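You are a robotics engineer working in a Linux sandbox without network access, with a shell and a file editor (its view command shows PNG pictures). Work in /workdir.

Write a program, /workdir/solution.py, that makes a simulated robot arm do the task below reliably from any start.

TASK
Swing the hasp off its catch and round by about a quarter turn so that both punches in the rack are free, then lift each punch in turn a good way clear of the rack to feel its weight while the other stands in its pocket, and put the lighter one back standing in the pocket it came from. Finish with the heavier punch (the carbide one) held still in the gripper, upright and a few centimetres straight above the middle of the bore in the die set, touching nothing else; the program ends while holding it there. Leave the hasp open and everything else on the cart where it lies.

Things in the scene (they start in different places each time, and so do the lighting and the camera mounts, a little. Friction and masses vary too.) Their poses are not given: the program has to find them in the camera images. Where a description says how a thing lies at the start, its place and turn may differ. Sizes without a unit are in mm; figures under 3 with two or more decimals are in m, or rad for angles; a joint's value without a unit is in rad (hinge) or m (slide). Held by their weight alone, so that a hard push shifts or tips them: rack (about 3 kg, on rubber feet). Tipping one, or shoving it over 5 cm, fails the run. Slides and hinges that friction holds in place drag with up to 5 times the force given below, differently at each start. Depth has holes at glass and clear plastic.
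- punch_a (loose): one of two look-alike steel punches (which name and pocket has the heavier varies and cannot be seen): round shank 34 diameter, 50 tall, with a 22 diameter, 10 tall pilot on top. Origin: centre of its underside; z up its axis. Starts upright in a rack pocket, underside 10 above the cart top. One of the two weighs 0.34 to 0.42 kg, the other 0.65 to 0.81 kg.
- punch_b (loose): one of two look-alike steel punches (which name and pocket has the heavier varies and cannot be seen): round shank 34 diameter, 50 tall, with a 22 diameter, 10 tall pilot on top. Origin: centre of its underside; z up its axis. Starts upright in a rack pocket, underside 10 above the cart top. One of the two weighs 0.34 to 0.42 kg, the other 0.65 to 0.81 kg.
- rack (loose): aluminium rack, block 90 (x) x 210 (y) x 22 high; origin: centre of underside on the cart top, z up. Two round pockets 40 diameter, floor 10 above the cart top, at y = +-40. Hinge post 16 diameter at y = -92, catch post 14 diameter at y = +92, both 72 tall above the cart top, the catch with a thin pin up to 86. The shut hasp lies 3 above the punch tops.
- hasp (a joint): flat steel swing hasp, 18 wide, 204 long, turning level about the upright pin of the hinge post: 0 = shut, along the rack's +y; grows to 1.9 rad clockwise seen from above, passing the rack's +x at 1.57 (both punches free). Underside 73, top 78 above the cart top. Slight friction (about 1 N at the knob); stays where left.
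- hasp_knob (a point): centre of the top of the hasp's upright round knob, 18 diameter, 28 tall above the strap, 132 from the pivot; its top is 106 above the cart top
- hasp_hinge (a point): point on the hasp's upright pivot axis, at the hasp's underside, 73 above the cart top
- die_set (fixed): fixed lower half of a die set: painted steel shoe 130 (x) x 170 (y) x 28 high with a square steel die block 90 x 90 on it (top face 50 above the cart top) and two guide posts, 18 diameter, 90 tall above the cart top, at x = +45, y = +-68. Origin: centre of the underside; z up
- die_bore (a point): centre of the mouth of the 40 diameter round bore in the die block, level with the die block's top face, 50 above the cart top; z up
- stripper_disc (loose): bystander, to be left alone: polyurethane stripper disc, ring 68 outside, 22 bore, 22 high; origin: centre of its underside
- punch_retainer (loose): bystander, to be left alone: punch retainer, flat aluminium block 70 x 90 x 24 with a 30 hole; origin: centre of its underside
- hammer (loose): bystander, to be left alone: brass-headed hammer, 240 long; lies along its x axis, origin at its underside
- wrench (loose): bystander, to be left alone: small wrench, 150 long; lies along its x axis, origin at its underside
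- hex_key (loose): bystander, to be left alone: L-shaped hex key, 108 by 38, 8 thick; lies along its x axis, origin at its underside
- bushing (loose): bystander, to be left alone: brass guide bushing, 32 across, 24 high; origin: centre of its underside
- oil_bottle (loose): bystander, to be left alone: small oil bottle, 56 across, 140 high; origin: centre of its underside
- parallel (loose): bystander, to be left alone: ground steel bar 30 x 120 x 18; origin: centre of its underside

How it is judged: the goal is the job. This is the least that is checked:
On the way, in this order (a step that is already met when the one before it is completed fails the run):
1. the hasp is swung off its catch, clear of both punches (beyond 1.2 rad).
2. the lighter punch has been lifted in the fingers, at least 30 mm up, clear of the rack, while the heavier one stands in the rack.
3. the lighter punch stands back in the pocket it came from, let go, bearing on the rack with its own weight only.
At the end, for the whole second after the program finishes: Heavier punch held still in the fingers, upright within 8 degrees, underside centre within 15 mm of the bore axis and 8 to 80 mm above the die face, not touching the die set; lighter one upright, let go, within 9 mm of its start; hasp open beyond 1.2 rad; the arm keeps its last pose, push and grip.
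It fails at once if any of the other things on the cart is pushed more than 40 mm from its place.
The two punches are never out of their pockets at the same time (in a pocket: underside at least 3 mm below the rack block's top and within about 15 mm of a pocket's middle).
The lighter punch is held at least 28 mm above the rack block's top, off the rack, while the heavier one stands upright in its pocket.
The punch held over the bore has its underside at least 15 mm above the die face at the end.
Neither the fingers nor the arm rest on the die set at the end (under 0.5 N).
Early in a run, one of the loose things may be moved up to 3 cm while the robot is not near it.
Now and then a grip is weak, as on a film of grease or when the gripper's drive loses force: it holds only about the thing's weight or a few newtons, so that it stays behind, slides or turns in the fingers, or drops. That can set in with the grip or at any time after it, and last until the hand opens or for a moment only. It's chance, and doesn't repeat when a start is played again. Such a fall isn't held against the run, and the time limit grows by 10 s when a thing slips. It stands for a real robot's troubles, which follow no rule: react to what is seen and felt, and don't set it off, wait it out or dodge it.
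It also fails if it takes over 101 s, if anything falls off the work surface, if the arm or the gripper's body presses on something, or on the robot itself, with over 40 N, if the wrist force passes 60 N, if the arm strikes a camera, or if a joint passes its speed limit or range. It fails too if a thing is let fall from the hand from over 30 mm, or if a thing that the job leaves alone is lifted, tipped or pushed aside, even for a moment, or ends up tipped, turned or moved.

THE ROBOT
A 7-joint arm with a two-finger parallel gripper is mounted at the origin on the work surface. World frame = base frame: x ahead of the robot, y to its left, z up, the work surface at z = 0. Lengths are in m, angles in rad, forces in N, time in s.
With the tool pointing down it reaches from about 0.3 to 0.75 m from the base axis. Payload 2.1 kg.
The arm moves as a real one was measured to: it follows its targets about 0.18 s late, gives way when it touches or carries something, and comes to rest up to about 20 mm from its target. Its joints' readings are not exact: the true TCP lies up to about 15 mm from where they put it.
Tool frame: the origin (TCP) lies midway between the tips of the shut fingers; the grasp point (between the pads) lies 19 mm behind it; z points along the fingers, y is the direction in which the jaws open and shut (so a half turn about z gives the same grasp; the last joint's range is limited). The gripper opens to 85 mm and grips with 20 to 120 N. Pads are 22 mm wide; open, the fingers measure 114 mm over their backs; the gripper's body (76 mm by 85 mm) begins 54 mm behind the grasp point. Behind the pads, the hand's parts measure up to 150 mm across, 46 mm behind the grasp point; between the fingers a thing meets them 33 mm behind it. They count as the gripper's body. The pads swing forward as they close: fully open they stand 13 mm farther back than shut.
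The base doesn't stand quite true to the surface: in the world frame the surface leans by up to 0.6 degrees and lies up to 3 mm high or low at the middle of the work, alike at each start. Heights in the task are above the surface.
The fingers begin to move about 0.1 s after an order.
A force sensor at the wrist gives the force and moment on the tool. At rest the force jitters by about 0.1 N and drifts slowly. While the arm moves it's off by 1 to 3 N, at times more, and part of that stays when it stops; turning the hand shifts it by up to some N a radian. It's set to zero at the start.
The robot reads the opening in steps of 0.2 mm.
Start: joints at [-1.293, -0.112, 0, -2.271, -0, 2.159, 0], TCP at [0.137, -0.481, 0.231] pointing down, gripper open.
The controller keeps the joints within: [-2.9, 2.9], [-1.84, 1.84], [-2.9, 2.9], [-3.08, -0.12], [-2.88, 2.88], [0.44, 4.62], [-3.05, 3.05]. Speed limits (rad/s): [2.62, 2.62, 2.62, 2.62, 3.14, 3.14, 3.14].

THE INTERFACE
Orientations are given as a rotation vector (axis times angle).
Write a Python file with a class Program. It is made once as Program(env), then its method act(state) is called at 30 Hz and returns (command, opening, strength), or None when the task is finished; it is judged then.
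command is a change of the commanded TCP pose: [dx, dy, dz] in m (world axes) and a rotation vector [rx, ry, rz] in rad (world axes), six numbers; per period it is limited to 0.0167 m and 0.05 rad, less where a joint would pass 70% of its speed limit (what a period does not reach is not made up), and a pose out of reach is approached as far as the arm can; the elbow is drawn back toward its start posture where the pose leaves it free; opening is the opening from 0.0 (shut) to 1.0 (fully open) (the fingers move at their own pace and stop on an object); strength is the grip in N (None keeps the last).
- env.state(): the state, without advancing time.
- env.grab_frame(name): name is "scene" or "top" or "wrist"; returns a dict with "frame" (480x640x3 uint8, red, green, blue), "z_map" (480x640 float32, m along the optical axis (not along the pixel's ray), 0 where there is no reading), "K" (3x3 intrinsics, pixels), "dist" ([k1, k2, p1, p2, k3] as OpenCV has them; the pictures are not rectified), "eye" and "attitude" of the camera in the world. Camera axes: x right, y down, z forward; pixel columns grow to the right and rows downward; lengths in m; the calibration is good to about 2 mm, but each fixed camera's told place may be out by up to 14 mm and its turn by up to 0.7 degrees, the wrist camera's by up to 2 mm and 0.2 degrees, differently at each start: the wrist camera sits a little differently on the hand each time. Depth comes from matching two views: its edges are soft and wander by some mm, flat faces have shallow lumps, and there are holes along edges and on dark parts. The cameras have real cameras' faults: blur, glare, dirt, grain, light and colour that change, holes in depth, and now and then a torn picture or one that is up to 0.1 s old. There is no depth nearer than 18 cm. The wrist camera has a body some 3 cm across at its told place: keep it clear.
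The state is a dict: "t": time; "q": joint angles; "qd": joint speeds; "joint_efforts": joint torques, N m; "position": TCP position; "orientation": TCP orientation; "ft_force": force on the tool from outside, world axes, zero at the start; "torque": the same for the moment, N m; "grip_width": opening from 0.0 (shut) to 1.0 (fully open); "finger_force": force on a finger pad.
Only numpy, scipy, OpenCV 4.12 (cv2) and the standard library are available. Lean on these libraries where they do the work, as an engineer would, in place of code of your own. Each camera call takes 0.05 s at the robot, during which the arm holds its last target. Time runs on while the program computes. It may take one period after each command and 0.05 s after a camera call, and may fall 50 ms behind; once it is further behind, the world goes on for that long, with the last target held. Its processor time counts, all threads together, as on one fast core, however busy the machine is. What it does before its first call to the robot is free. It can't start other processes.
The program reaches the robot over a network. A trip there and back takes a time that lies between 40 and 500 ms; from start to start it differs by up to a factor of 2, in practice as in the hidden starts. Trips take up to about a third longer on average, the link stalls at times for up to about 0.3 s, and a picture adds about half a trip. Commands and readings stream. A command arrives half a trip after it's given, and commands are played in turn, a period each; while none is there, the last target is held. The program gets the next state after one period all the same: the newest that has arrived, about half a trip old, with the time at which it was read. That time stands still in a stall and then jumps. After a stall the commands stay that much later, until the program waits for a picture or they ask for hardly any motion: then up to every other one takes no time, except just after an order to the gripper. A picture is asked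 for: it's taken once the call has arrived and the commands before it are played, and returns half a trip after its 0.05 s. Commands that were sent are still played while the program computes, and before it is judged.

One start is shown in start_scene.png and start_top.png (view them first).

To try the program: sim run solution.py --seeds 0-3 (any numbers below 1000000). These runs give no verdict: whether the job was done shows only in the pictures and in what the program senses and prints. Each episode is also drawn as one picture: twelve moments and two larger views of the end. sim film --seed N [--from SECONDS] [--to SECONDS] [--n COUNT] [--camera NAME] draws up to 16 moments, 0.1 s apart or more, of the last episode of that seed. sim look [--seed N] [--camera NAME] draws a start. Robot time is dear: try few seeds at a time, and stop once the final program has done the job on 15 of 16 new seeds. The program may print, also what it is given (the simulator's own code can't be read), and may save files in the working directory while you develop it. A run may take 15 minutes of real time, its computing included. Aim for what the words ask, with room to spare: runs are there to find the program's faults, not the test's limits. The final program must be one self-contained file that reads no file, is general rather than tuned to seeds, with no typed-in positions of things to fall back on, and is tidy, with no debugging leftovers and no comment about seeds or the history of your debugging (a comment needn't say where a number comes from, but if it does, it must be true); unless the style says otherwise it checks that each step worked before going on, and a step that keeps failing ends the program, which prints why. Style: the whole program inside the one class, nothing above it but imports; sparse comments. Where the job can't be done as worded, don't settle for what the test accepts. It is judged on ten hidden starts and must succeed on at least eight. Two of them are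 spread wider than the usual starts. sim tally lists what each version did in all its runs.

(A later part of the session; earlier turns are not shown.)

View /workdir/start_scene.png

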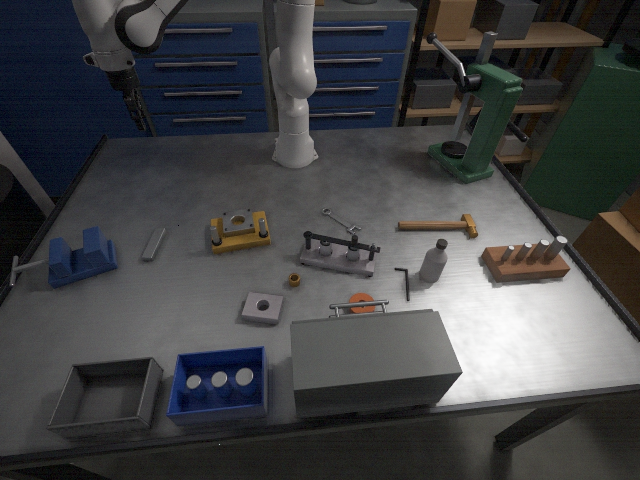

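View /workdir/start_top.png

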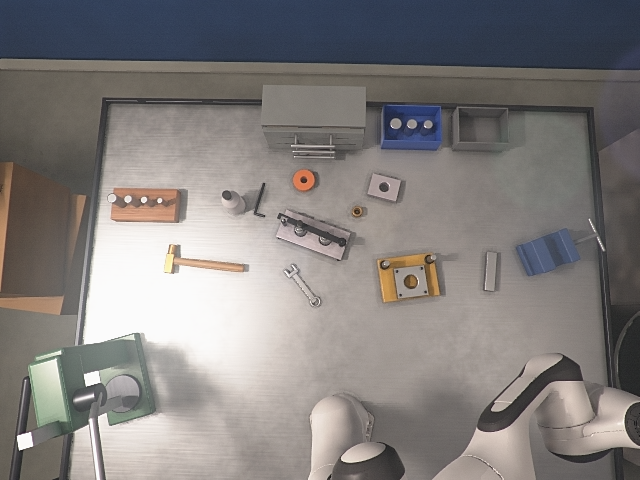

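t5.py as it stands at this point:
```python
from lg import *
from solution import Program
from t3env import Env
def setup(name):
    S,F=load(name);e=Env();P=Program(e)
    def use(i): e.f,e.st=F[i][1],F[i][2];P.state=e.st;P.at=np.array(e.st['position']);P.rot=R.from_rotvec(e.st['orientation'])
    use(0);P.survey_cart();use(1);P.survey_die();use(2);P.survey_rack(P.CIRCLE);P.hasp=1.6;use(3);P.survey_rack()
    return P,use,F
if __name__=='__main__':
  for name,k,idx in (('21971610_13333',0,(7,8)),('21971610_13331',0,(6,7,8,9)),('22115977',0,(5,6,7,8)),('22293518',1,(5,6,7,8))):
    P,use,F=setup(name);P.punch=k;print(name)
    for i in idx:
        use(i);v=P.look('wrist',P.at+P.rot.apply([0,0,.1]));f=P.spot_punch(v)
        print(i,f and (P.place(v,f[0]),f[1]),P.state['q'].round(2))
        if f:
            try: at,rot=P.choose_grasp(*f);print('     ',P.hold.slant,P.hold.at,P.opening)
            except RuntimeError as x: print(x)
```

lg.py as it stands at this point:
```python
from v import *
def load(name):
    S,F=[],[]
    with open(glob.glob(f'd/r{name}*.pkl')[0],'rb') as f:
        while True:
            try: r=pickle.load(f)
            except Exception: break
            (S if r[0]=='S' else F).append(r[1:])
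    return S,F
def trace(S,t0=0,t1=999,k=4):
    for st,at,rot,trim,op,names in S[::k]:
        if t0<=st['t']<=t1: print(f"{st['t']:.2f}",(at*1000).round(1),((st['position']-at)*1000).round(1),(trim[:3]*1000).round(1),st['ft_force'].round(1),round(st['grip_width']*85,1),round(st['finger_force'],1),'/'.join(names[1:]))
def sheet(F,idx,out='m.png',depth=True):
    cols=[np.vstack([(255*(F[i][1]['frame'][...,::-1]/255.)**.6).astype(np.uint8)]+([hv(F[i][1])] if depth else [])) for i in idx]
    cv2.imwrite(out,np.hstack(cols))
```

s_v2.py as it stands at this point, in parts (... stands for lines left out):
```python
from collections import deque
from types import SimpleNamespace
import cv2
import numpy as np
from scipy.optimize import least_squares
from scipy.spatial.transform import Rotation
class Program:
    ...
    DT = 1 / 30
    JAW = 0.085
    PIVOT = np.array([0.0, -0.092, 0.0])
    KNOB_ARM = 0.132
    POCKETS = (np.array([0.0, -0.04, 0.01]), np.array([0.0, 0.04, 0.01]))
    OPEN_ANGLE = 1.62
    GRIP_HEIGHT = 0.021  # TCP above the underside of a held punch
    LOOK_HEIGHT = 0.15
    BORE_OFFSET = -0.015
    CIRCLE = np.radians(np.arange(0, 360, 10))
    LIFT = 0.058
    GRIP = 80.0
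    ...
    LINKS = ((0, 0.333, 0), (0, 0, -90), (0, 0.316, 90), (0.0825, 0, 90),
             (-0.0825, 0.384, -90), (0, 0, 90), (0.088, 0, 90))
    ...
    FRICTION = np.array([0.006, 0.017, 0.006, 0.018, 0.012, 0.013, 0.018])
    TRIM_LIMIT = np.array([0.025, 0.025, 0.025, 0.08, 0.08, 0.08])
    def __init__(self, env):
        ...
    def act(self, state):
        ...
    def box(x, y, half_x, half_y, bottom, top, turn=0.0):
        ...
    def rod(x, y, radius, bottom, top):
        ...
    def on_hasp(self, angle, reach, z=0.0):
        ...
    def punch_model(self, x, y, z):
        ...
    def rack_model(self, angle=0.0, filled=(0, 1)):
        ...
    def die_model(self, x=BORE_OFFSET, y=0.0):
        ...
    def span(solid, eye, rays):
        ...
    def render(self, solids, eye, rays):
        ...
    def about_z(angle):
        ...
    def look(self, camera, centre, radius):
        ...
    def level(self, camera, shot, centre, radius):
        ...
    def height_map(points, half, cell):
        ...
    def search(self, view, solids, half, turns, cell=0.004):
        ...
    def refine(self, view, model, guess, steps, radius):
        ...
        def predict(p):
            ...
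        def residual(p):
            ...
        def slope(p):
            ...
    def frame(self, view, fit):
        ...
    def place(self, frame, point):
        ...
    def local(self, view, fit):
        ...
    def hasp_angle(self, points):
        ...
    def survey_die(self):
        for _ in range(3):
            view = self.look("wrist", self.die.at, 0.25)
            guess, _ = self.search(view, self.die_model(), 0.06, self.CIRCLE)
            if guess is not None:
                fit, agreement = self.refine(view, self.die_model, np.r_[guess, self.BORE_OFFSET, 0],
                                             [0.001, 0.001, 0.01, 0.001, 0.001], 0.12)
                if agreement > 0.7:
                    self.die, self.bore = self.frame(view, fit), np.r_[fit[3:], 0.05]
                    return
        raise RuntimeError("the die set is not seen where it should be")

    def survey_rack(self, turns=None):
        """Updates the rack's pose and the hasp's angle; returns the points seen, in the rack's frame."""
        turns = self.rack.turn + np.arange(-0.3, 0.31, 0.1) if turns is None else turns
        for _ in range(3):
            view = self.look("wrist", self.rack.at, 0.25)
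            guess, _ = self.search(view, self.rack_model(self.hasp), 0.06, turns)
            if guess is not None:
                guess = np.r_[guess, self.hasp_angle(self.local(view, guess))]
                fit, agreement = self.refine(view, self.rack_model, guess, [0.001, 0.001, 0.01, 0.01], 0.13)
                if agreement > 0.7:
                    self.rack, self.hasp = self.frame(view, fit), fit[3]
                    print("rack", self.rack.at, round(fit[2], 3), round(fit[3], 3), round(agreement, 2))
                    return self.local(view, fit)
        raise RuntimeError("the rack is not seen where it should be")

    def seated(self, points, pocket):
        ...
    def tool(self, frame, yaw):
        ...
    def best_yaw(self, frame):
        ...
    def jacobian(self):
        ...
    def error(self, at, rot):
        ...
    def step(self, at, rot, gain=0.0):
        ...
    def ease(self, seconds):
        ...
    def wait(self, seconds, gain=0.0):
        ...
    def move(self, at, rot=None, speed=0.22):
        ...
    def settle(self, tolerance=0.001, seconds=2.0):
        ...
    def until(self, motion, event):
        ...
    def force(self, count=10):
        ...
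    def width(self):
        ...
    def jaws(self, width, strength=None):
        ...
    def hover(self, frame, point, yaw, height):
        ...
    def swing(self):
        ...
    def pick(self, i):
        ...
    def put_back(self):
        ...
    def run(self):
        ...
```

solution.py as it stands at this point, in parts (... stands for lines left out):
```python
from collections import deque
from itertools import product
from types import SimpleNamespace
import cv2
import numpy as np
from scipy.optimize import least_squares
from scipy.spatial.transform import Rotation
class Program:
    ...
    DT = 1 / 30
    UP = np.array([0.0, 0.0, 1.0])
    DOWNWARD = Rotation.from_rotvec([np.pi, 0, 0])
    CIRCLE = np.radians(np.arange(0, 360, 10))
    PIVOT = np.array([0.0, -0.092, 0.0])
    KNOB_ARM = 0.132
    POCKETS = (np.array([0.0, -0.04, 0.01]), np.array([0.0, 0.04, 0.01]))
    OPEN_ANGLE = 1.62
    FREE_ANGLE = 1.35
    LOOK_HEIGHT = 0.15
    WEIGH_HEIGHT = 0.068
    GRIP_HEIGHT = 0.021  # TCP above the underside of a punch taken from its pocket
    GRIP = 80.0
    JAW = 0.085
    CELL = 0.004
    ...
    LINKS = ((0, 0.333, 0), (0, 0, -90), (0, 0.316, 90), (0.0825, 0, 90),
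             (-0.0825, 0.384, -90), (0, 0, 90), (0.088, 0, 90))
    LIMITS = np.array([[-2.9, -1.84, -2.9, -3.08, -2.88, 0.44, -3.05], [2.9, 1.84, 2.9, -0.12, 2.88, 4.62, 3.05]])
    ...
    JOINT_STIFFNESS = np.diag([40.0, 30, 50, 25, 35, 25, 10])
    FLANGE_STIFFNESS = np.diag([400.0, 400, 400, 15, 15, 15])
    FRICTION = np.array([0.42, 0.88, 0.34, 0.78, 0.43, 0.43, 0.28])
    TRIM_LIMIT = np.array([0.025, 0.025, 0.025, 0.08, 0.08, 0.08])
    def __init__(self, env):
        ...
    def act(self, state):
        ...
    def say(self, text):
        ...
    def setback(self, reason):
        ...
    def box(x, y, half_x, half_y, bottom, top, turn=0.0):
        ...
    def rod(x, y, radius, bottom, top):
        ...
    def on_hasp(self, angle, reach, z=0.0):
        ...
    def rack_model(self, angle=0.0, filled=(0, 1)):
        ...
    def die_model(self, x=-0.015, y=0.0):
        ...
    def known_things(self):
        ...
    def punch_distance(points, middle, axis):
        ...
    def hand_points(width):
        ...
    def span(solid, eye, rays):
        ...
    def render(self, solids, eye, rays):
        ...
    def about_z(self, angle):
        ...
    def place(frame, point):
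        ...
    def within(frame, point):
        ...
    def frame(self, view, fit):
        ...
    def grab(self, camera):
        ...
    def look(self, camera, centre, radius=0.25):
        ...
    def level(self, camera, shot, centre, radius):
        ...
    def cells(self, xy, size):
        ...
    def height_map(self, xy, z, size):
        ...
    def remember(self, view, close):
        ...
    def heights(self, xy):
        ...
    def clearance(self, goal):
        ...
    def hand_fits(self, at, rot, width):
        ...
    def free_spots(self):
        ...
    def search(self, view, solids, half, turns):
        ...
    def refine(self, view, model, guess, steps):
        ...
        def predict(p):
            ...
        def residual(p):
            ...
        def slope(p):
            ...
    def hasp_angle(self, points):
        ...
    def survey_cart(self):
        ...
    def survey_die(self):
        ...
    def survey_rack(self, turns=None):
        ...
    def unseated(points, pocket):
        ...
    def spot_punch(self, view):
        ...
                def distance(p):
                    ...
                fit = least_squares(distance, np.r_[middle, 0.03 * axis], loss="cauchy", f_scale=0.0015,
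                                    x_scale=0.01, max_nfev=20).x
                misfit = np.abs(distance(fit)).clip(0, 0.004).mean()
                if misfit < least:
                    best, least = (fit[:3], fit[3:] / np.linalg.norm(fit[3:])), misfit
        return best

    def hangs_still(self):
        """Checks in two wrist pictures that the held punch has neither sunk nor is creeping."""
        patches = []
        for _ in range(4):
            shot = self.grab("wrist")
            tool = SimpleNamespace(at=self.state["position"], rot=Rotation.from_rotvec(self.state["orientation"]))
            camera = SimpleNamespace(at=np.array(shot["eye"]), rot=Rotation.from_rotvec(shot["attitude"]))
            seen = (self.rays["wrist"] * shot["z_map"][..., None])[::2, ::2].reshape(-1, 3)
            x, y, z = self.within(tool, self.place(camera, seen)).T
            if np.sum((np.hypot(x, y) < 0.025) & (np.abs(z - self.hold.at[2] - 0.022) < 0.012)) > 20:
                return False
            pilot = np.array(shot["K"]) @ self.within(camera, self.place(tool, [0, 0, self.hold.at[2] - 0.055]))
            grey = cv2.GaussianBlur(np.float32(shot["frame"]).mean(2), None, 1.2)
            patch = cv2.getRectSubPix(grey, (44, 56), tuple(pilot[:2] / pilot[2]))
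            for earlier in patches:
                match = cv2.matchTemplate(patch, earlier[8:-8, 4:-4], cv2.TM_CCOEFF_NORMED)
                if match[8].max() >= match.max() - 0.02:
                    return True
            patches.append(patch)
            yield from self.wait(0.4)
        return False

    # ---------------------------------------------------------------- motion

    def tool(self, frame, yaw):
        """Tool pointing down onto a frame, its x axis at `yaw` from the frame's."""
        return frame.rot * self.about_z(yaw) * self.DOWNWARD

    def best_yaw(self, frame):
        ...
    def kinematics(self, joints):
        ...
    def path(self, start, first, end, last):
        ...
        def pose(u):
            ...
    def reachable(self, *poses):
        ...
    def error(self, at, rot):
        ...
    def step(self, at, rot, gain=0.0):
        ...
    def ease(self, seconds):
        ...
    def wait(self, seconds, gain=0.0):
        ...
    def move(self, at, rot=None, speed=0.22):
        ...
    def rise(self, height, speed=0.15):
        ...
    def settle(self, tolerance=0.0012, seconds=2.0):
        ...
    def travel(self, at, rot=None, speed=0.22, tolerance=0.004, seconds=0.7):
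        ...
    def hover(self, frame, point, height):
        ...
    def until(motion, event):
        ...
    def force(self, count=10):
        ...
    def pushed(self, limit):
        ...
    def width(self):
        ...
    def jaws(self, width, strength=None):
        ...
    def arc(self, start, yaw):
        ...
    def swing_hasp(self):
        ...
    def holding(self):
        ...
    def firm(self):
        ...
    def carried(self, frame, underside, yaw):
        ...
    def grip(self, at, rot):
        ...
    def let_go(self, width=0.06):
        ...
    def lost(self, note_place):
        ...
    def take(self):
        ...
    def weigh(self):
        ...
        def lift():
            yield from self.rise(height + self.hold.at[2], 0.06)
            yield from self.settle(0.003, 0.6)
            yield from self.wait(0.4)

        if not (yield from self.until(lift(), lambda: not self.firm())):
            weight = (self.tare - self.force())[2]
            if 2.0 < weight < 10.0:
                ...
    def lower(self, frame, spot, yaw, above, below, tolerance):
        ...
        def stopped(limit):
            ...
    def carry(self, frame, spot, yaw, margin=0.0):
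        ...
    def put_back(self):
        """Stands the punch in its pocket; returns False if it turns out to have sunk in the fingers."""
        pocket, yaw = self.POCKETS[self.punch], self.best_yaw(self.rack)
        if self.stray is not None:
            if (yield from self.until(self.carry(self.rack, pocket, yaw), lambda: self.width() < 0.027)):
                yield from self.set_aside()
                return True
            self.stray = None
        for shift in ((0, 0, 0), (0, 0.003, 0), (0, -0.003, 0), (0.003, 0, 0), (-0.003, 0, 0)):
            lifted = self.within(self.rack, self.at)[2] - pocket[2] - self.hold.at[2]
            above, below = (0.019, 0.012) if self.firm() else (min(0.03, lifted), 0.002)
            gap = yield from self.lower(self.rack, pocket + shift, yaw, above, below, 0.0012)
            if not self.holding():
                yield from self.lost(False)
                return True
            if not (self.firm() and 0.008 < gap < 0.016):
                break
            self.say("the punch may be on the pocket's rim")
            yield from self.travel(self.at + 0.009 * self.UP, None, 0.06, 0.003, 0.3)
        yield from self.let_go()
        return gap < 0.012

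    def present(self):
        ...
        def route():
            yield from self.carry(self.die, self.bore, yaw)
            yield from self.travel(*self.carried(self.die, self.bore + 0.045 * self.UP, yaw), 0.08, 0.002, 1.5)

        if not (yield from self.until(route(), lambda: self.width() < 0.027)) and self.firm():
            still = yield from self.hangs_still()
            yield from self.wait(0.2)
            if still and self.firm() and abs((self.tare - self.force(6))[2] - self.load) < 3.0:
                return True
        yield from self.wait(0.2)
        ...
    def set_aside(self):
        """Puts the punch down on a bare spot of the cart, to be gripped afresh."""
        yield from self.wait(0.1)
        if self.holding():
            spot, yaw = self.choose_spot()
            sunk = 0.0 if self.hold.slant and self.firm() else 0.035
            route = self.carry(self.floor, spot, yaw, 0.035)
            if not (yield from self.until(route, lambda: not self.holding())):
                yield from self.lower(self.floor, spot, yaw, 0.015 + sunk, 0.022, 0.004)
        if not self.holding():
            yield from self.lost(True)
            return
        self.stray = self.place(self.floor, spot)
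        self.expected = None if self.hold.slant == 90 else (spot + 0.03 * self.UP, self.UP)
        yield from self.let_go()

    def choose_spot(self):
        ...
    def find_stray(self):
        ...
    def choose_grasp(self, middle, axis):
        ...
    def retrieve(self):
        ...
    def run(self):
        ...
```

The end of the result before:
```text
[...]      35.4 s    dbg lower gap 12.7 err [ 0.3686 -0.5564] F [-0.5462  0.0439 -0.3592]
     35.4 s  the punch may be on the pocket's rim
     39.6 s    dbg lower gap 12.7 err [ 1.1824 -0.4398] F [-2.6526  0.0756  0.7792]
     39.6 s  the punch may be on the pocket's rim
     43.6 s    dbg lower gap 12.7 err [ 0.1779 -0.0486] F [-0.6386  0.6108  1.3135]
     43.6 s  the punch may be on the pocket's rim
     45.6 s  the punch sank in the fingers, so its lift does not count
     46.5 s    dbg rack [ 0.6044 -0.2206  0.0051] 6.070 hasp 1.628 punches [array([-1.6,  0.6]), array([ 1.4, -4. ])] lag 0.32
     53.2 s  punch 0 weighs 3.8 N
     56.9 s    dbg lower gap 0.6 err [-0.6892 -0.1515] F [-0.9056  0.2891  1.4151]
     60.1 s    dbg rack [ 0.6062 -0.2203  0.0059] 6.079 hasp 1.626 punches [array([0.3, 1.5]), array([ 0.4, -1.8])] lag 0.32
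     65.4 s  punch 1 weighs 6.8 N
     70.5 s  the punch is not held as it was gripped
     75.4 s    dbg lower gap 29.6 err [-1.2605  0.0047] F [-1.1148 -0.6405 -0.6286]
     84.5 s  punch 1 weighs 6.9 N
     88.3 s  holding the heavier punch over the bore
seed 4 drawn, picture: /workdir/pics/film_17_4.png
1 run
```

```bash
cd /workdir; cat > t7.py <<'E'
from t5 import *
from types import SimpleNamespace as NS
import sys
ims=[]
for name in ('22548534','21825829','21825952','21971610_13331','22115977'):
  P,use,F=setup(name)
  for i,(n,f,st) in enumerate(F):
    if n=='wrist' and st['finger_force']>20:
        tool=NS(at=st['position'],rot=R.from_rotvec(st['orientation']))
        c=cloud(f)[f['z_map']>0];x,y,z=P.within(tool,c).T
        m=(np.hypot(x,y)<.021)&(z<.06)
        print(name,i,round(st['t'],1),np.histogram(z[m]*1000,np.arange(15,62,3))[0])
        if name=='22548534': ims.append(np.vstack([f['frame'][220:350,300:400,::-1],hv(f)[220:350,300:400]]))
cv2.imwrite('m.png',cv2.resize(np.hstack(ims),None,fx=3,fy=3))
E
python3 t7.py
```

View /workdir/m.png

```text
22548534 4 24.3 [ 0  0  0  1 16  7  4  1  4  0  0  0  0  1  1]
22548534 6 53.3 [0 0 0 0 0 0 0 0 0 0 0 0 0 0 0]
22548534 8 65.6 [ 0  0  0  1 18 51 42 11  4  3  2  1  2  3  3]
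22548534 9 70.1 [ 0  0  0  0  8 44 42 19  5  4  0  3  0  0  1]
22548534 11 84.7 [ 0  0  0  0 16 31  9  3  3  1  0  2  1  0  0]
22548534 12 87.6 [ 0  0  0  0 27 37  6  2  2  2  0  2  1  1  2]
22548534 13 88.1 [ 0  0  0  0 12 41 11  6  1  1  1  2  1  0  3]
21825829 6 50.6 [0 0 0 0 0 0 0 0 0 0 0 0 0 0 0]
21825829 7 51.2 [0 0 0 0 0 0 0 0 0 0 0 0 0 0 0]
21825952 5 42.4 [0 0 0 0 0 0 0 0 0 0 0 0 0 0 0]
21825952 6 43.0 [0 0 0 0 0 0 0 0 0 0 0 0 0 0 0]
21971610_13331 10 83.5 [0 0 0 0 0 0 0 0 0 0 0 0 0 0 0]
21971610_13331 11 84.1 [0 0 0 0 0 0 0 0 0 0 0 0 0 0 0]
22115977 11 85.9 [0 0 0 0 0 0 0 0 0 0 0 0 0 0 0]
22115977 12 86.5 [0 0 0 0 0 0 0 0 0 0 0 0 0 0 0]
```

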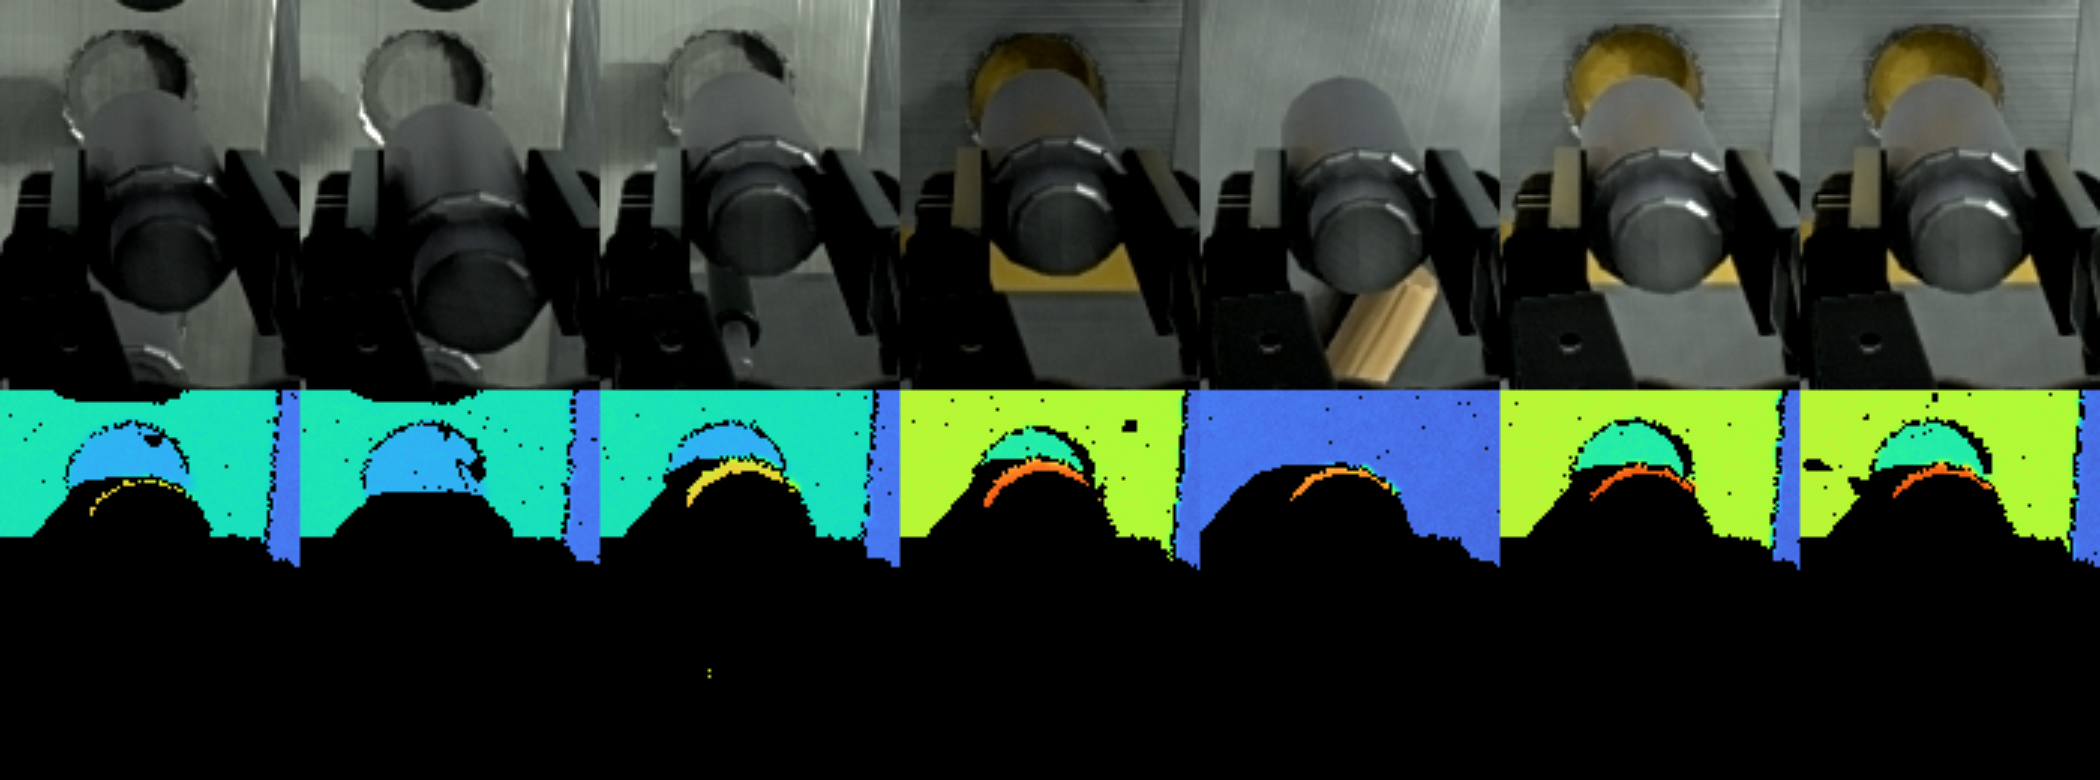

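```bash
cd /workdir; python3 - <<'E'
s=open('solution.py').read()
def rep(a,b):
    global s
    assert s.count(a)==1,(a,s.count(a))
    s=s.replace(a,b)
a=s.index("    def hangs_still(");b=s.index("    # ---------------------------------------------------------------- motion")
s=s[:a]+'''    def look_in_hand(self):
        """A wrist picture, with the camera's pose in the tool frame."""
        shot = self.grab("wrist")
        tool = SimpleNamespace(at=self.state["position"], rot=Rotation.from_rotvec(self.state["orientation"]))
        return shot, SimpleNamespace(at=self.within(tool, np.array(shot["eye"])),
                                     rot=tool.rot.inv() * Rotation.from_rotvec(shot["attitude"]))

    def note_sinking(self):
        """A punch that sinks in the fingers comes into depth range; updates the hold and returns the change."""
        shot, camera = self.look_in_hand()
        near = (shot["z_map"] > 0) & (shot["z_map"] < 0.22)
        x, y, z = (camera.at + (self.rays["wrist"][near] * shot["z_map"][near, None]) @ camera.rot.as_matrix().T).T
        rim = z[(np.hypot(x, y) < 0.021) & (z > 0.02) & (z < 0.05)]
        sunk = np.percentile(rim, 88) - self.hold.at[2] if len(rim) > 15 else 0.0
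        if sunk < 0.005:
            return 0.0
        self.say(f"the punch has sunk about {sunk * 1000:.0f} mm in the fingers")
        self.hold.at = self.hold.at + sunk * self.UP
        return sunk

    def hangs_still(self):
        """Whether two wrist pictures show the punch's pilot in the same place."""
        patches = []
        for _ in range(4):
            shot, camera = self.look_in_hand()
            pilot = np.array(shot["K"]) @ self.within(camera, (self.hold.at[2] - 0.058) * self.UP)
            grey = cv2.GaussianBlur(np.float32(shot["frame"]).mean(2), None, 1.2)
            patch = cv2.getRectSubPix(grey, (52, 60), tuple(pilot[:2] / pilot[2]))
            for earlier in patches:
                match = cv2.matchTemplate(patch, earlier[8:-8, 4:-4], cv2.TM_CCOEFF_NORMED)
                if match[8].max() >= match.max() - 0.02:
                    return True
            patches.append(patch)
            yield from self.wait(0.4)
        return False

'''+s[b:]
rep("""            yield from self.settle(0.003, 0.6)
            yield from self.wait(0.4)
""","""            yield from self.settle(0.003, 0.6)
            if self.note_sinking():
                yield from self.rise(height + self.hold.at[2] + 0.005, 0.06)
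                yield from self.settle(0.003, 0.6)
            yield from self.wait(0.35)
""")
rep("0.008 < gap < 0.016","0.0112 < gap < 0.018")
rep("""            yield from self.travel(self.at + 0.009 * self.UP, None, 0.06, 0.003, 0.3)
""","""            yield from self.move(self.at + 0.009 * self.UP)
            yield from self.wait(self.lag + 0.3)
""")
rep("""            yield from self.travel(*self.carried(self.die, self.bore + 0.045 * self.UP, yaw), 0.08, 0.002, 1.5)

        if not (yield from self.until(route(), lambda: self.width() < 0.027)) and self.firm():
            still = yield from self.hangs_still()
            yield from self.wait(0.2)
            if still and self.firm() and abs((self.tare - self.force(6))[2] - self.load) < 3.0:
                return True
""","""            for _ in range(3):
                yield from self.travel(*self.carried(self.die, self.bore + 0.045 * self.UP, yaw), 0.08, 0.002, 1.5)
                if not self.note_sinking():
                    break

        arrived = not (yield from self.until(route(), lambda: self.width() < 0.027))
        if arrived and self.firm() and self.hold.at[2] < 0.04 and (yield from self.hangs_still()):
            yield from self.wait(0.2)
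            if self.firm() and abs((self.tare - self.force(6))[2] - self.load) < 3.0:
                return True
""")
rep("""            spot, yaw = self.choose_spot()
""","""            if np.hypot(*(self.at - self.floor.at)[:2]) > 0.18:
                yield from self.wait(self.lag)
                self.look("wrist", self.at)
            spot, yaw = self.choose_spot()
""")
open('solution.py','w').write(s)
E
sed -i 's/{1: .011, 3: .02, 4: .015}/{1: .011, 2: .02}/; /s.grab/d' low.txt
cat solution.py wrap.txt low.txt > fl.py
mk(){ cat solution.py wrap.txt > $1; sed "s|COND|$2|" fault.txt >> $1; }
mk fa.py "names[1]=='present' and np.hypot(*(st['position']-s.rack.at)[:2])>0.15"
sim run fl.py --seeds 4;  sim run fa.py --seeds 11-13
```

```text
seed 4: ran (45.15 s, 1.77 s of it while the program computed)
  peaks (forces smoothed over 0.04 s; joint_speed as a share of its limit): {'wrist_N': 7.71, 'joint_speed': 0.37}
  printed:
    log 22721494_20508
      9.3 s    dbg rack [ 0.6056 -0.2209  0.0058] 6.076 hasp 0.054 punches [array([-8.7,  0.7]), array([-5.3, -1.1])] lag 0.31
     19.4 s    dbg rack [ 0.6048 -0.2215  0.0049] 6.075 hasp 1.613 punches [array([-0.1, -0.6]), array([ 0.1, -1.5])] lag 0.32
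     24.1 s  the punch has sunk about 21 mm in the fingers
     25.7 s  punch 0 weighs 4.0 N
     29.4 s    dbg lower gap -8.7 err [-0.0634 -0.3679] F [ 0.0299 -0.064  -3.232 ]
     32.5 s    dbg rack [ 0.6062 -0.2202  0.0059] 6.079 hasp 1.624 punches [array([0. , 1.2]), array([ 0.4, -1.6])] lag 0.32
     37.8 s  the punch has sunk about 15 mm in the fingers
     39.0 s  punch 1 weighs 6.8 N
     43.8 s  holding the heavier punch over the bore
seed 4 drawn, picture: /workdir/pics/film_18_4.png
1 run
seed 11: ran (56.63 s, 2.02 s of it while the program computed)
  peaks (forces smoothed over 0.04 s; joint_speed as a share of its limit): {'wrist_N': 10.43, 'joint_speed': 0.4}
  printed:
    log 22788796_21670
      8.4 s    dbg rack [ 0.3541 -0.3167  0.0069] 5.974 hasp 0.032 punches [None, array([-7.9, -2.3])] lag 0.35
     18.8 s    dbg rack [ 0.3533 -0.3176  0.0065] 5.976 hasp 1.549 punches [array([ 0.1, -0.6]), array([-0.3, -1.4])] lag 0.36
     24.3 s  punch 0 weighs 3.9 N
     27.9 s    dbg lower gap 2.0 err [-0.83    0.8373] F [-0.7131  0.5163  0.5507]
     30.9 s    dbg rack [ 0.355  -0.3168  0.0073] 5.982 hasp 1.552 punches [array([ 1.1, -0.3]), array([ 0.3, -0.3])] lag 0.36
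     36.2 s  punch 1 weighs 7.7 N
     37.7 s    dbg injected drop
     38.6 s  the punch slipped out of the fingers
     51.1 s  punch 1 weighs 7.9 N
     55.2 s  holding the heavier punch over the bore
seed 12: ran (59.41 s, 2.12 s of it while the program computed)
  peaks (forces smoothed over 0.04 s; joint_speed as a share of its limit): {'wrist_N': 7.94, 'joint_speed': 0.34}
  printed:
    log 22788796_21671
      7.9 s    dbg rack [0.5607 0.1713 0.0065] 5.987 hasp 0.050 punches [array([-9. , -0.3]), array([-6.3, -2. ])] lag 0.34
     18.2 s    dbg rack [0.5601 0.1708 0.0066] 5.995 hasp 1.558 punches [array([ 0. , -0.5]), array([ 0.2, -1.2])] lag 0.35
     24.5 s  punch 0 weighs 7.1 N
     29.3 s    dbg lower gap 1.0 err [-0.0493 -0.3675] F [-0.9473  0.0074 -1.8374]
     33.0 s    dbg rack [0.561  0.1715 0.0067] 5.995 hasp 1.562 punches [array([ 1.4, -0.1]), array([-0. , -0.4])] lag 0.36
     39.1 s  punch 1 weighs 3.3 N
     43.8 s    dbg lower gap 2.2 err [0.1052 0.2574] F [-0.6967 -0.2293  0.8754]
     47.0 s    dbg rack [0.5614 0.1705 0.0067] 5.986 hasp 1.553 punches [array([ 1.1, -0.2]), array([ 0.7, -2.7])] lag 0.36
     53.0 s  punch 0 weighs 6.9 N
     54.5 s    dbg injected drop
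     55.3 s  the punch slipped out of the fingers
     57.9 s  giving up: no room for the hand to pick up the punch that fell
seed 13: ran (93.28 s, 2.7 s of it while the program computed)
  peaks (forces smoothed over 0.04 s; joint_speed as a share of its limit): {'wrist_N': 8.72, 'joint_speed': 0.65}
  printed:
    log 22788788_21673
      8.3 s    dbg rack [0.4071 0.2657 0.0042] 6.173 hasp 0.007 punches [None, None] lag 0.32
     18.6 s    dbg rack [0.4066 0.2652 0.0044] 6.186 hasp 1.581 punches [array([ 1.6, -0.4]), array([ 0.6, -1.8])] lag 0.33
     25.5 s  punch 0 weighs 7.8 N
     28.4 s    dbg lower gap 0.9 err [-1.7198 -0.4861] F [-0.799  -0.4611 -3.3395]
     31.2 s    dbg rack [0.4075 0.2658 0.0043] 6.189 hasp 1.584 punches [array([1.4, 0.4]), array([ 0.6, -0.7])] lag 0.33
     35.2 s  the grip did not hold during the lift
     37.2 s    dbg lower gap 4.8 err [-1.0543 -0.4716] F [-0.4442 -0.3645 -0.5031]
     39.8 s    dbg rack [0.4078 0.2652 0.0043] 6.183 hasp 1.574 punches [array([1.5, 0.9]), array([ 1.9, -1.5])] lag 0.33
     45.6 s  punch 1 weighs 3.7 N
     49.0 s    dbg lower gap 2.0 err [-0.4258 -0.9687] F [-0.5712 -0.1601  0.1881]
     51.9 s    dbg rack [0.4081 0.2654 0.0044] 6.175 hasp 1.572 punches [array([1.8, 1.3]), array([ 0.3, -3.1])] lag 0.33
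     58.0 s  punch 0 weighs 7.7 N
     59.5 s    dbg injected drop
     60.4 s  the punch slipped out of the fingers
     69.0 s  standing the fallen punch up
     76.2 s    dbg lower gap -3.7 err [-1.8373 -0.5562] F [ 0.3911 -0.9124 -2.0914]
     86.8 s  punch 0 weighs 7.8 N
     91.9 s  holding the heavier punch over the bore
seed 11 drawn, picture: /workdir/pics/film_21_11.png
seed 12 drawn, picture: /workdir/pics/film_21_12.png
seed 13 drawn, picture: /workdir/pics/film_21_13.png
3 run
```

```bash
cd /workdir; sed -i 's/np.percentile(rim, 88) - self.hold.at\[2\]/np.median(rim) + 0.0035 - self.hold.at[2]/; s/self.hold.at\[2\] < 0.04 and/self.hold.at[2] < 0.038 and/' solution.py; python3 -c "
from t5 import *
P,use,F=setup('22788796_21671');i=len(F)-1;use(i);v=P.look('wrist',P.at);f=P.spot_punch(v);print(P.place(v,f[0]),f[1],P.rack.at,P.die.at);sheet(F,[i])"
```

View /workdir/m.png

```text
[0.1688 0.081  0.0161] [-0.3889 -0.921   0.0207] [0.5601 0.1708 0.0066] [ 0.4899 -0.1449  0.0079]
```

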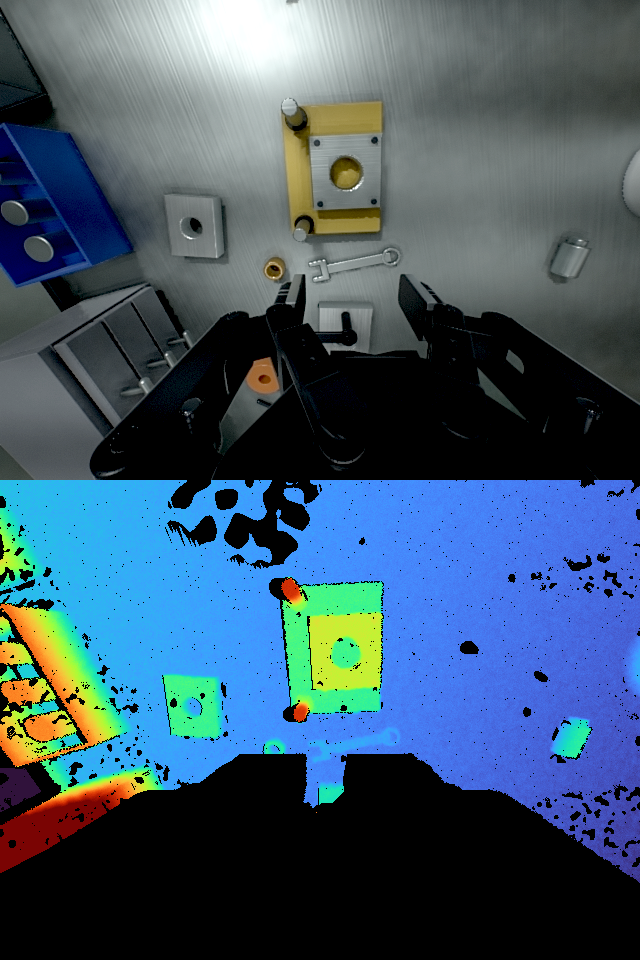

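```bash
cd /workdir; python3 -c "
from lg import *
S,F=load('22293518')
for st,at,rot,trim,op,names in S[::8]:
    if 11<st['t']<23: print(round(st['t'],1),round(np.hypot(*at[:2]),3),round(np.hypot(*st['position'][:2]),3),((st['position']-at)*1000).round(0),(trim*1000).round(0),st['q'].round(2),st['ft_force'].round(1),names[1:3])
"
```

```text
11.2 0.653 0.653 [ 1.  2. -4.] [  2.  -2.   7. -10.  -5.   8.] [-0.39  0.5  -0.07 -1.83  0.03  2.35 -1.95] [ 0.5 -0.4 -0. ] ['swing_hasp', 'until']
11.5 0.653 0.655 [ 2. -0.  1.] [  1.  -2.   7. -10.  -5.   7.] [-0.39  0.5  -0.07 -1.83  0.02  2.35 -1.95] [ 0.6 -0.2  0. ] ['swing_hasp', 'jaws']
11.8 0.653 0.655 [ 2. -1.  2.] [  1.  -2.   7. -10.  -5.   7.] [-0.39  0.49 -0.07 -1.83  0.02  2.35 -1.95] [ 0.6 -0.1 -0.2] ['swing_hasp', 'jaws']
12.0 0.654 0.655 [ 0. -2.  2.] [  1.  -2.   7. -10.  -5.   7.] [-0.39  0.49 -0.07 -1.83  0.02  2.35 -1.94] [ 0.5 -0.1 -0.2] ['swing_hasp', 'until']
12.3 0.66 0.655 [-6. -0.  2.] [  1.  -2.   7. -10.  -5.   6.] [-0.39  0.49 -0.06 -1.83  0.01  2.35 -1.94] [ 0.  -0.7 -0.1] ['swing_hasp', 'until']
12.6 0.676 0.655 [-22.   3.   2.] [ 1. -2.  7. -9. -5.  6.] [-0.39  0.5  -0.06 -1.82  0.01  2.33 -1.89] [-3.5 -1.1  0.2] ['swing_hasp', 'until']
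12.8 0.699 0.661 [-37.  10.   1.] [  2.  -2.   7. -10.  -5.   5.] [-0.39  0.52 -0.06 -1.77  0.01  2.3  -1.78] [-3.9  0.8 -0.3] ['swing_hasp', 'until']
13.1 0.727 0.682 [-41.  19.   1.] [  2.  -2.   7. -10.  -6.   5.] [-0.38  0.58 -0.06 -1.67  0.02  2.26 -1.61] [-3.7  1.1 -0.2] ['swing_hasp', 'until']
13.4 0.756 0.699 [-47.  34.   0.] [  2.  -2.   7. -10.  -6.   5.] [-0.38  0.64 -0.08 -1.58  0.03  2.22 -1.5 ] [-4.   2.1 -0.3] ['swing_hasp', 'until']
13.6 0.783 0.725 [-41.  47.  -0.] [  2.  -2.   7. -10.  -6.   4.] [-0.37  0.72 -0.1  -1.43  0.06  2.15 -1.3 ] [-2.7  2.4 -0.6] ['swing_hasp', 'until']
13.9 0.803 0.754 [-29.  52.  -1.] [  2.  -2.   7. -10.  -7.   4.] [-0.37  0.84 -0.13 -1.23  0.09  2.06 -1.09] [-2.1  2.9 -0.8] ['swing_hasp', 'until']
14.2 0.817 0.78 [-16.  48.  -1.] [  2.  -2.   7. -10.  -7.   3.] [-0.4   0.97 -0.14 -1.    0.11  1.96 -0.89] [-0.7  2.9 -2. ] ['swing_hasp', 'until']
14.4 0.824 0.794 [-11.  41.  -8.] [  3.  -3.   7. -11.  -8.   3.] [-0.45  1.14 -0.14 -0.7   0.12  1.81 -0.71] [-2.9  2.1 -3.5] ['swing_hasp', 'until']
14.7 0.827 0.809 [-6. 26. -8.] [  3.  -3.   7. -12.  -9.   1.] [-0.48  1.23 -0.13 -0.53  0.12  1.77 -0.59] [-0.6  2.3 -5.5] ['swing_hasp', 'until']
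15.0 0.827 0.813 [-5. 18. -8.] [  3.  -3.   7. -12.  -9.   1.] [-0.5   1.26 -0.13 -0.48  0.12  1.77 -0.51] [ 0.4  2.4 -5.9] ['swing_hasp', 'until']
15.2 0.827 0.815 [-5. 14. -8.] [  3.  -3.   7. -12.  -9.   1.] [-0.5   1.26 -0.13 -0.49  0.12  1.78 -0.49] [-0.3  2.4 -5.9] ['swing_hasp', 'jaws']
15.5 0.827 0.818 [-5.  9. -5.] [  3.  -3.   7. -12.  -9.   1.] [-0.5   1.25 -0.12 -0.51  0.11  1.8  -0.49] [ 0.3 -1.1 -3.9] ['swing_hasp', 'jaws']
15.8 0.827 0.82 [ -5.   4. -12.] [  4.  -4.   8. -11.  -6.  -1.] [-0.51  1.24 -0.11 -0.51  0.09  1.8  -0.48] [ 0.2 -1.3 -4.1] ['swing_hasp', 'rise']
16.0 0.826 0.819 [ -5.   4. -49.] [  4.  -4.   8. -10.  -5.  -2.] [-0.52  1.25 -0.09 -0.5   0.08  1.79 -0.48] [ 0.6 -1.2 -4.3] ['swing_hasp', 'rise']
16.3 0.825 0.818 [ -6.   5. -37.] [  4.  -4.   8. -10.  -5.  -3.] [-0.52  1.23 -0.09 -0.47  0.07  1.74 -0.48] [ 0.3 -0.5 -4.3] ['take', 'hover']
16.6 0.816 0.815 [-1.  2.  3.] [ 5. -5.  9. -7. -2. -5.] [-0.52  1.18 -0.09 -0.46  0.06  1.69 -0.48] [ 1.1 -1.1 -2.7] ['take', 'hover']
16.8 0.797 0.812 [14. -7.  7.] [ 6. -5.  8. -6.  0. -5.] [-0.52  1.13 -0.08 -0.55  0.06  1.72 -0.5 ] [ 0.7 -0.9 -3.6] ['take', 'hover']
17.1 0.77 0.807 [ 32. -18.   1.] [ 6. -5.  8. -5.  1. -4.] [-0.52  1.03 -0.06 -0.74  0.04  1.81 -0.64] [ 0.5 -0.5 -4.3] ['take', 'hover']
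17.4 0.741 0.789 [ 42. -24.   1.] [ 5. -5.  8. -5.  2. -3.] [-0.54  0.89 -0.02 -0.98  0.    1.91 -0.89] [-0.5 -0.7 -3.1] ['take', 'hover']
17.6 0.714 0.761 [ 41. -22.   2.] [ 5. -5.  8. -5.  3. -2.] [-0.57  0.75  0.03 -1.22 -0.03  2.01 -1.2 ] [-0.5 -0.3 -1.5] ['take', 'hover']
17.9 0.693 0.728 [ 31. -16.   1.] [ 5. -5.  8. -5.  3. -1.] [-0.62  0.64  0.08 -1.41 -0.05  2.07 -1.51] [ 1.1 -1.4 -0.6] ['take', 'hover']
18.2 0.683 0.699 [15. -6.  2.] [ 4. -4.  8. -7.  4.  1.] [-0.65  0.54  0.11 -1.57 -0.06  2.12 -1.79] [ 0.2 -0.5 -0.1] ['take', 'hover']
18.4 0.682 0.678 [-2.  4.  2.] [  4.  -5.   8. -10.   4.   5.] [-0.67  0.48  0.12 -1.66 -0.07  2.15 -1.97] [ 0. -0.  0.] ['take', 'hover']
18.7 0.682 0.669 [-10.   8.   2.] [  6.  -6.   7. -14.   4.   9.] [-0.67  0.45  0.13 -1.71 -0.07  2.17 -2.04] [ 0.5 -0.1 -0.1] ['take', 'hover']
19.0 0.682 0.669 [-10.   8.   2.] [  9.  -9.   7. -19.   4.   7.] [-0.67  0.45  0.13 -1.71 -0.07  2.17 -2.05] [ 0.4 -0.3 -0.2] ['take', 'hover']
19.2 0.682 0.67 [-10.   7.   1.] [ 11. -11.   6. -24.   4.   4.] [-0.66  0.45  0.11 -1.71 -0.07  2.18 -2.05] [ 0.5 -0.3  0.1] ['take', 'hover']
20.1 0.682 0.676 [-6.  2.  4.] [ 12. -12.   6. -24.   4.   2.] [-0.63  0.47  0.08 -1.69 -0.07  2.18 -2.05] [ 0.2 -0.4 -0. ] ['take', 'grip']
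20.3 0.683 0.676 [-7.  3. 29.] [ 13. -12.   6. -24.   4.   1.] [-0.63  0.47  0.08 -1.69 -0.07  2.18 -2.05] [ 0.5 -0.   0.3] ['take', 'grip']
20.6 0.684 0.678 [-5.  2. 49.] [ 13. -12.   6. -23.   4.   1.] [-0.62  0.5   0.07 -1.7  -0.07  2.22 -2.05] [ 0.2 -0.6  0.9] ['take', 'grip']
20.9 0.684 0.679 [-5.  2. 42.] [ 13. -12.   6. -23.   4.   1.] [-0.61  0.56  0.06 -1.71 -0.07  2.3  -2.05] [ 0.6 -0.8 -0.5] ['take', 'grip']
21.1 0.685 0.679 [-6.  2. 16.] [ 13. -12.   6. -23.   3.   1.] [-0.6   0.63  0.05 -1.72 -0.07  2.37 -2.05] [ 0.3 -0.1 -0. ] ['take', 'grip']
21.4 0.685 0.678 [-6.  2. -2.] [ 14. -12.   6. -22.   3.  -1.] [-0.6   0.66  0.04 -1.72 -0.07  2.4  -2.05] [ 0.4 -0.4 -0.4] ['take', 'grip']
21.6 0.685 0.681 [-4.  1. -1.] [ 16. -13.   7. -21.   1.  -3.] [-0.6   0.66  0.04 -1.71 -0.07  2.4  -2.05] [ 0.2 -0.3 -0.1] ['take', 'grip']
21.9 0.685 0.683 [-2. -0.  1.] [ 17. -13.   7. -18.   1.  -6.] [-0.6   0.66  0.04 -1.71 -0.06  2.39 -2.05] [ 0.5 -0.4 -0. ] ['take', 'grip']
22.2 0.685 0.683 [-1.  0.  2.] [ 17. -13.   7. -16.   2.  -7.] [-0.6   0.66  0.04 -1.7  -0.05  2.39 -2.05] [ 0.5 -0.4 -0.1] ['take', 'grip']
22.4 0.685 0.684 [-1.  1.  1.] [ 17. -13.   6. -16.   3.  -6.] [-0.59  0.67  0.04 -1.7  -0.05  2.39 -2.05] [ 0.5 -0.4 -0.1] ['take', 'grip']
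22.7 0.685 0.684 [-0.  1.  0.] [ 17. -13.   6. -16.   4.  -6.] [-0.59  0.67  0.03 -1.69 -0.05  2.39 -2.05] [ 0.4 -0.2 -0. ] ['take', 'grip']
23.0 0.685 0.685 [-0.  0.  0.] [ 17. -13.   6. -16.   4.  -6.] [-0.59  0.67  0.03 -1.69 -0.05  2.38 -2.05] [ 0.4 -0.2 -0.1] ['take', 'grip']
```

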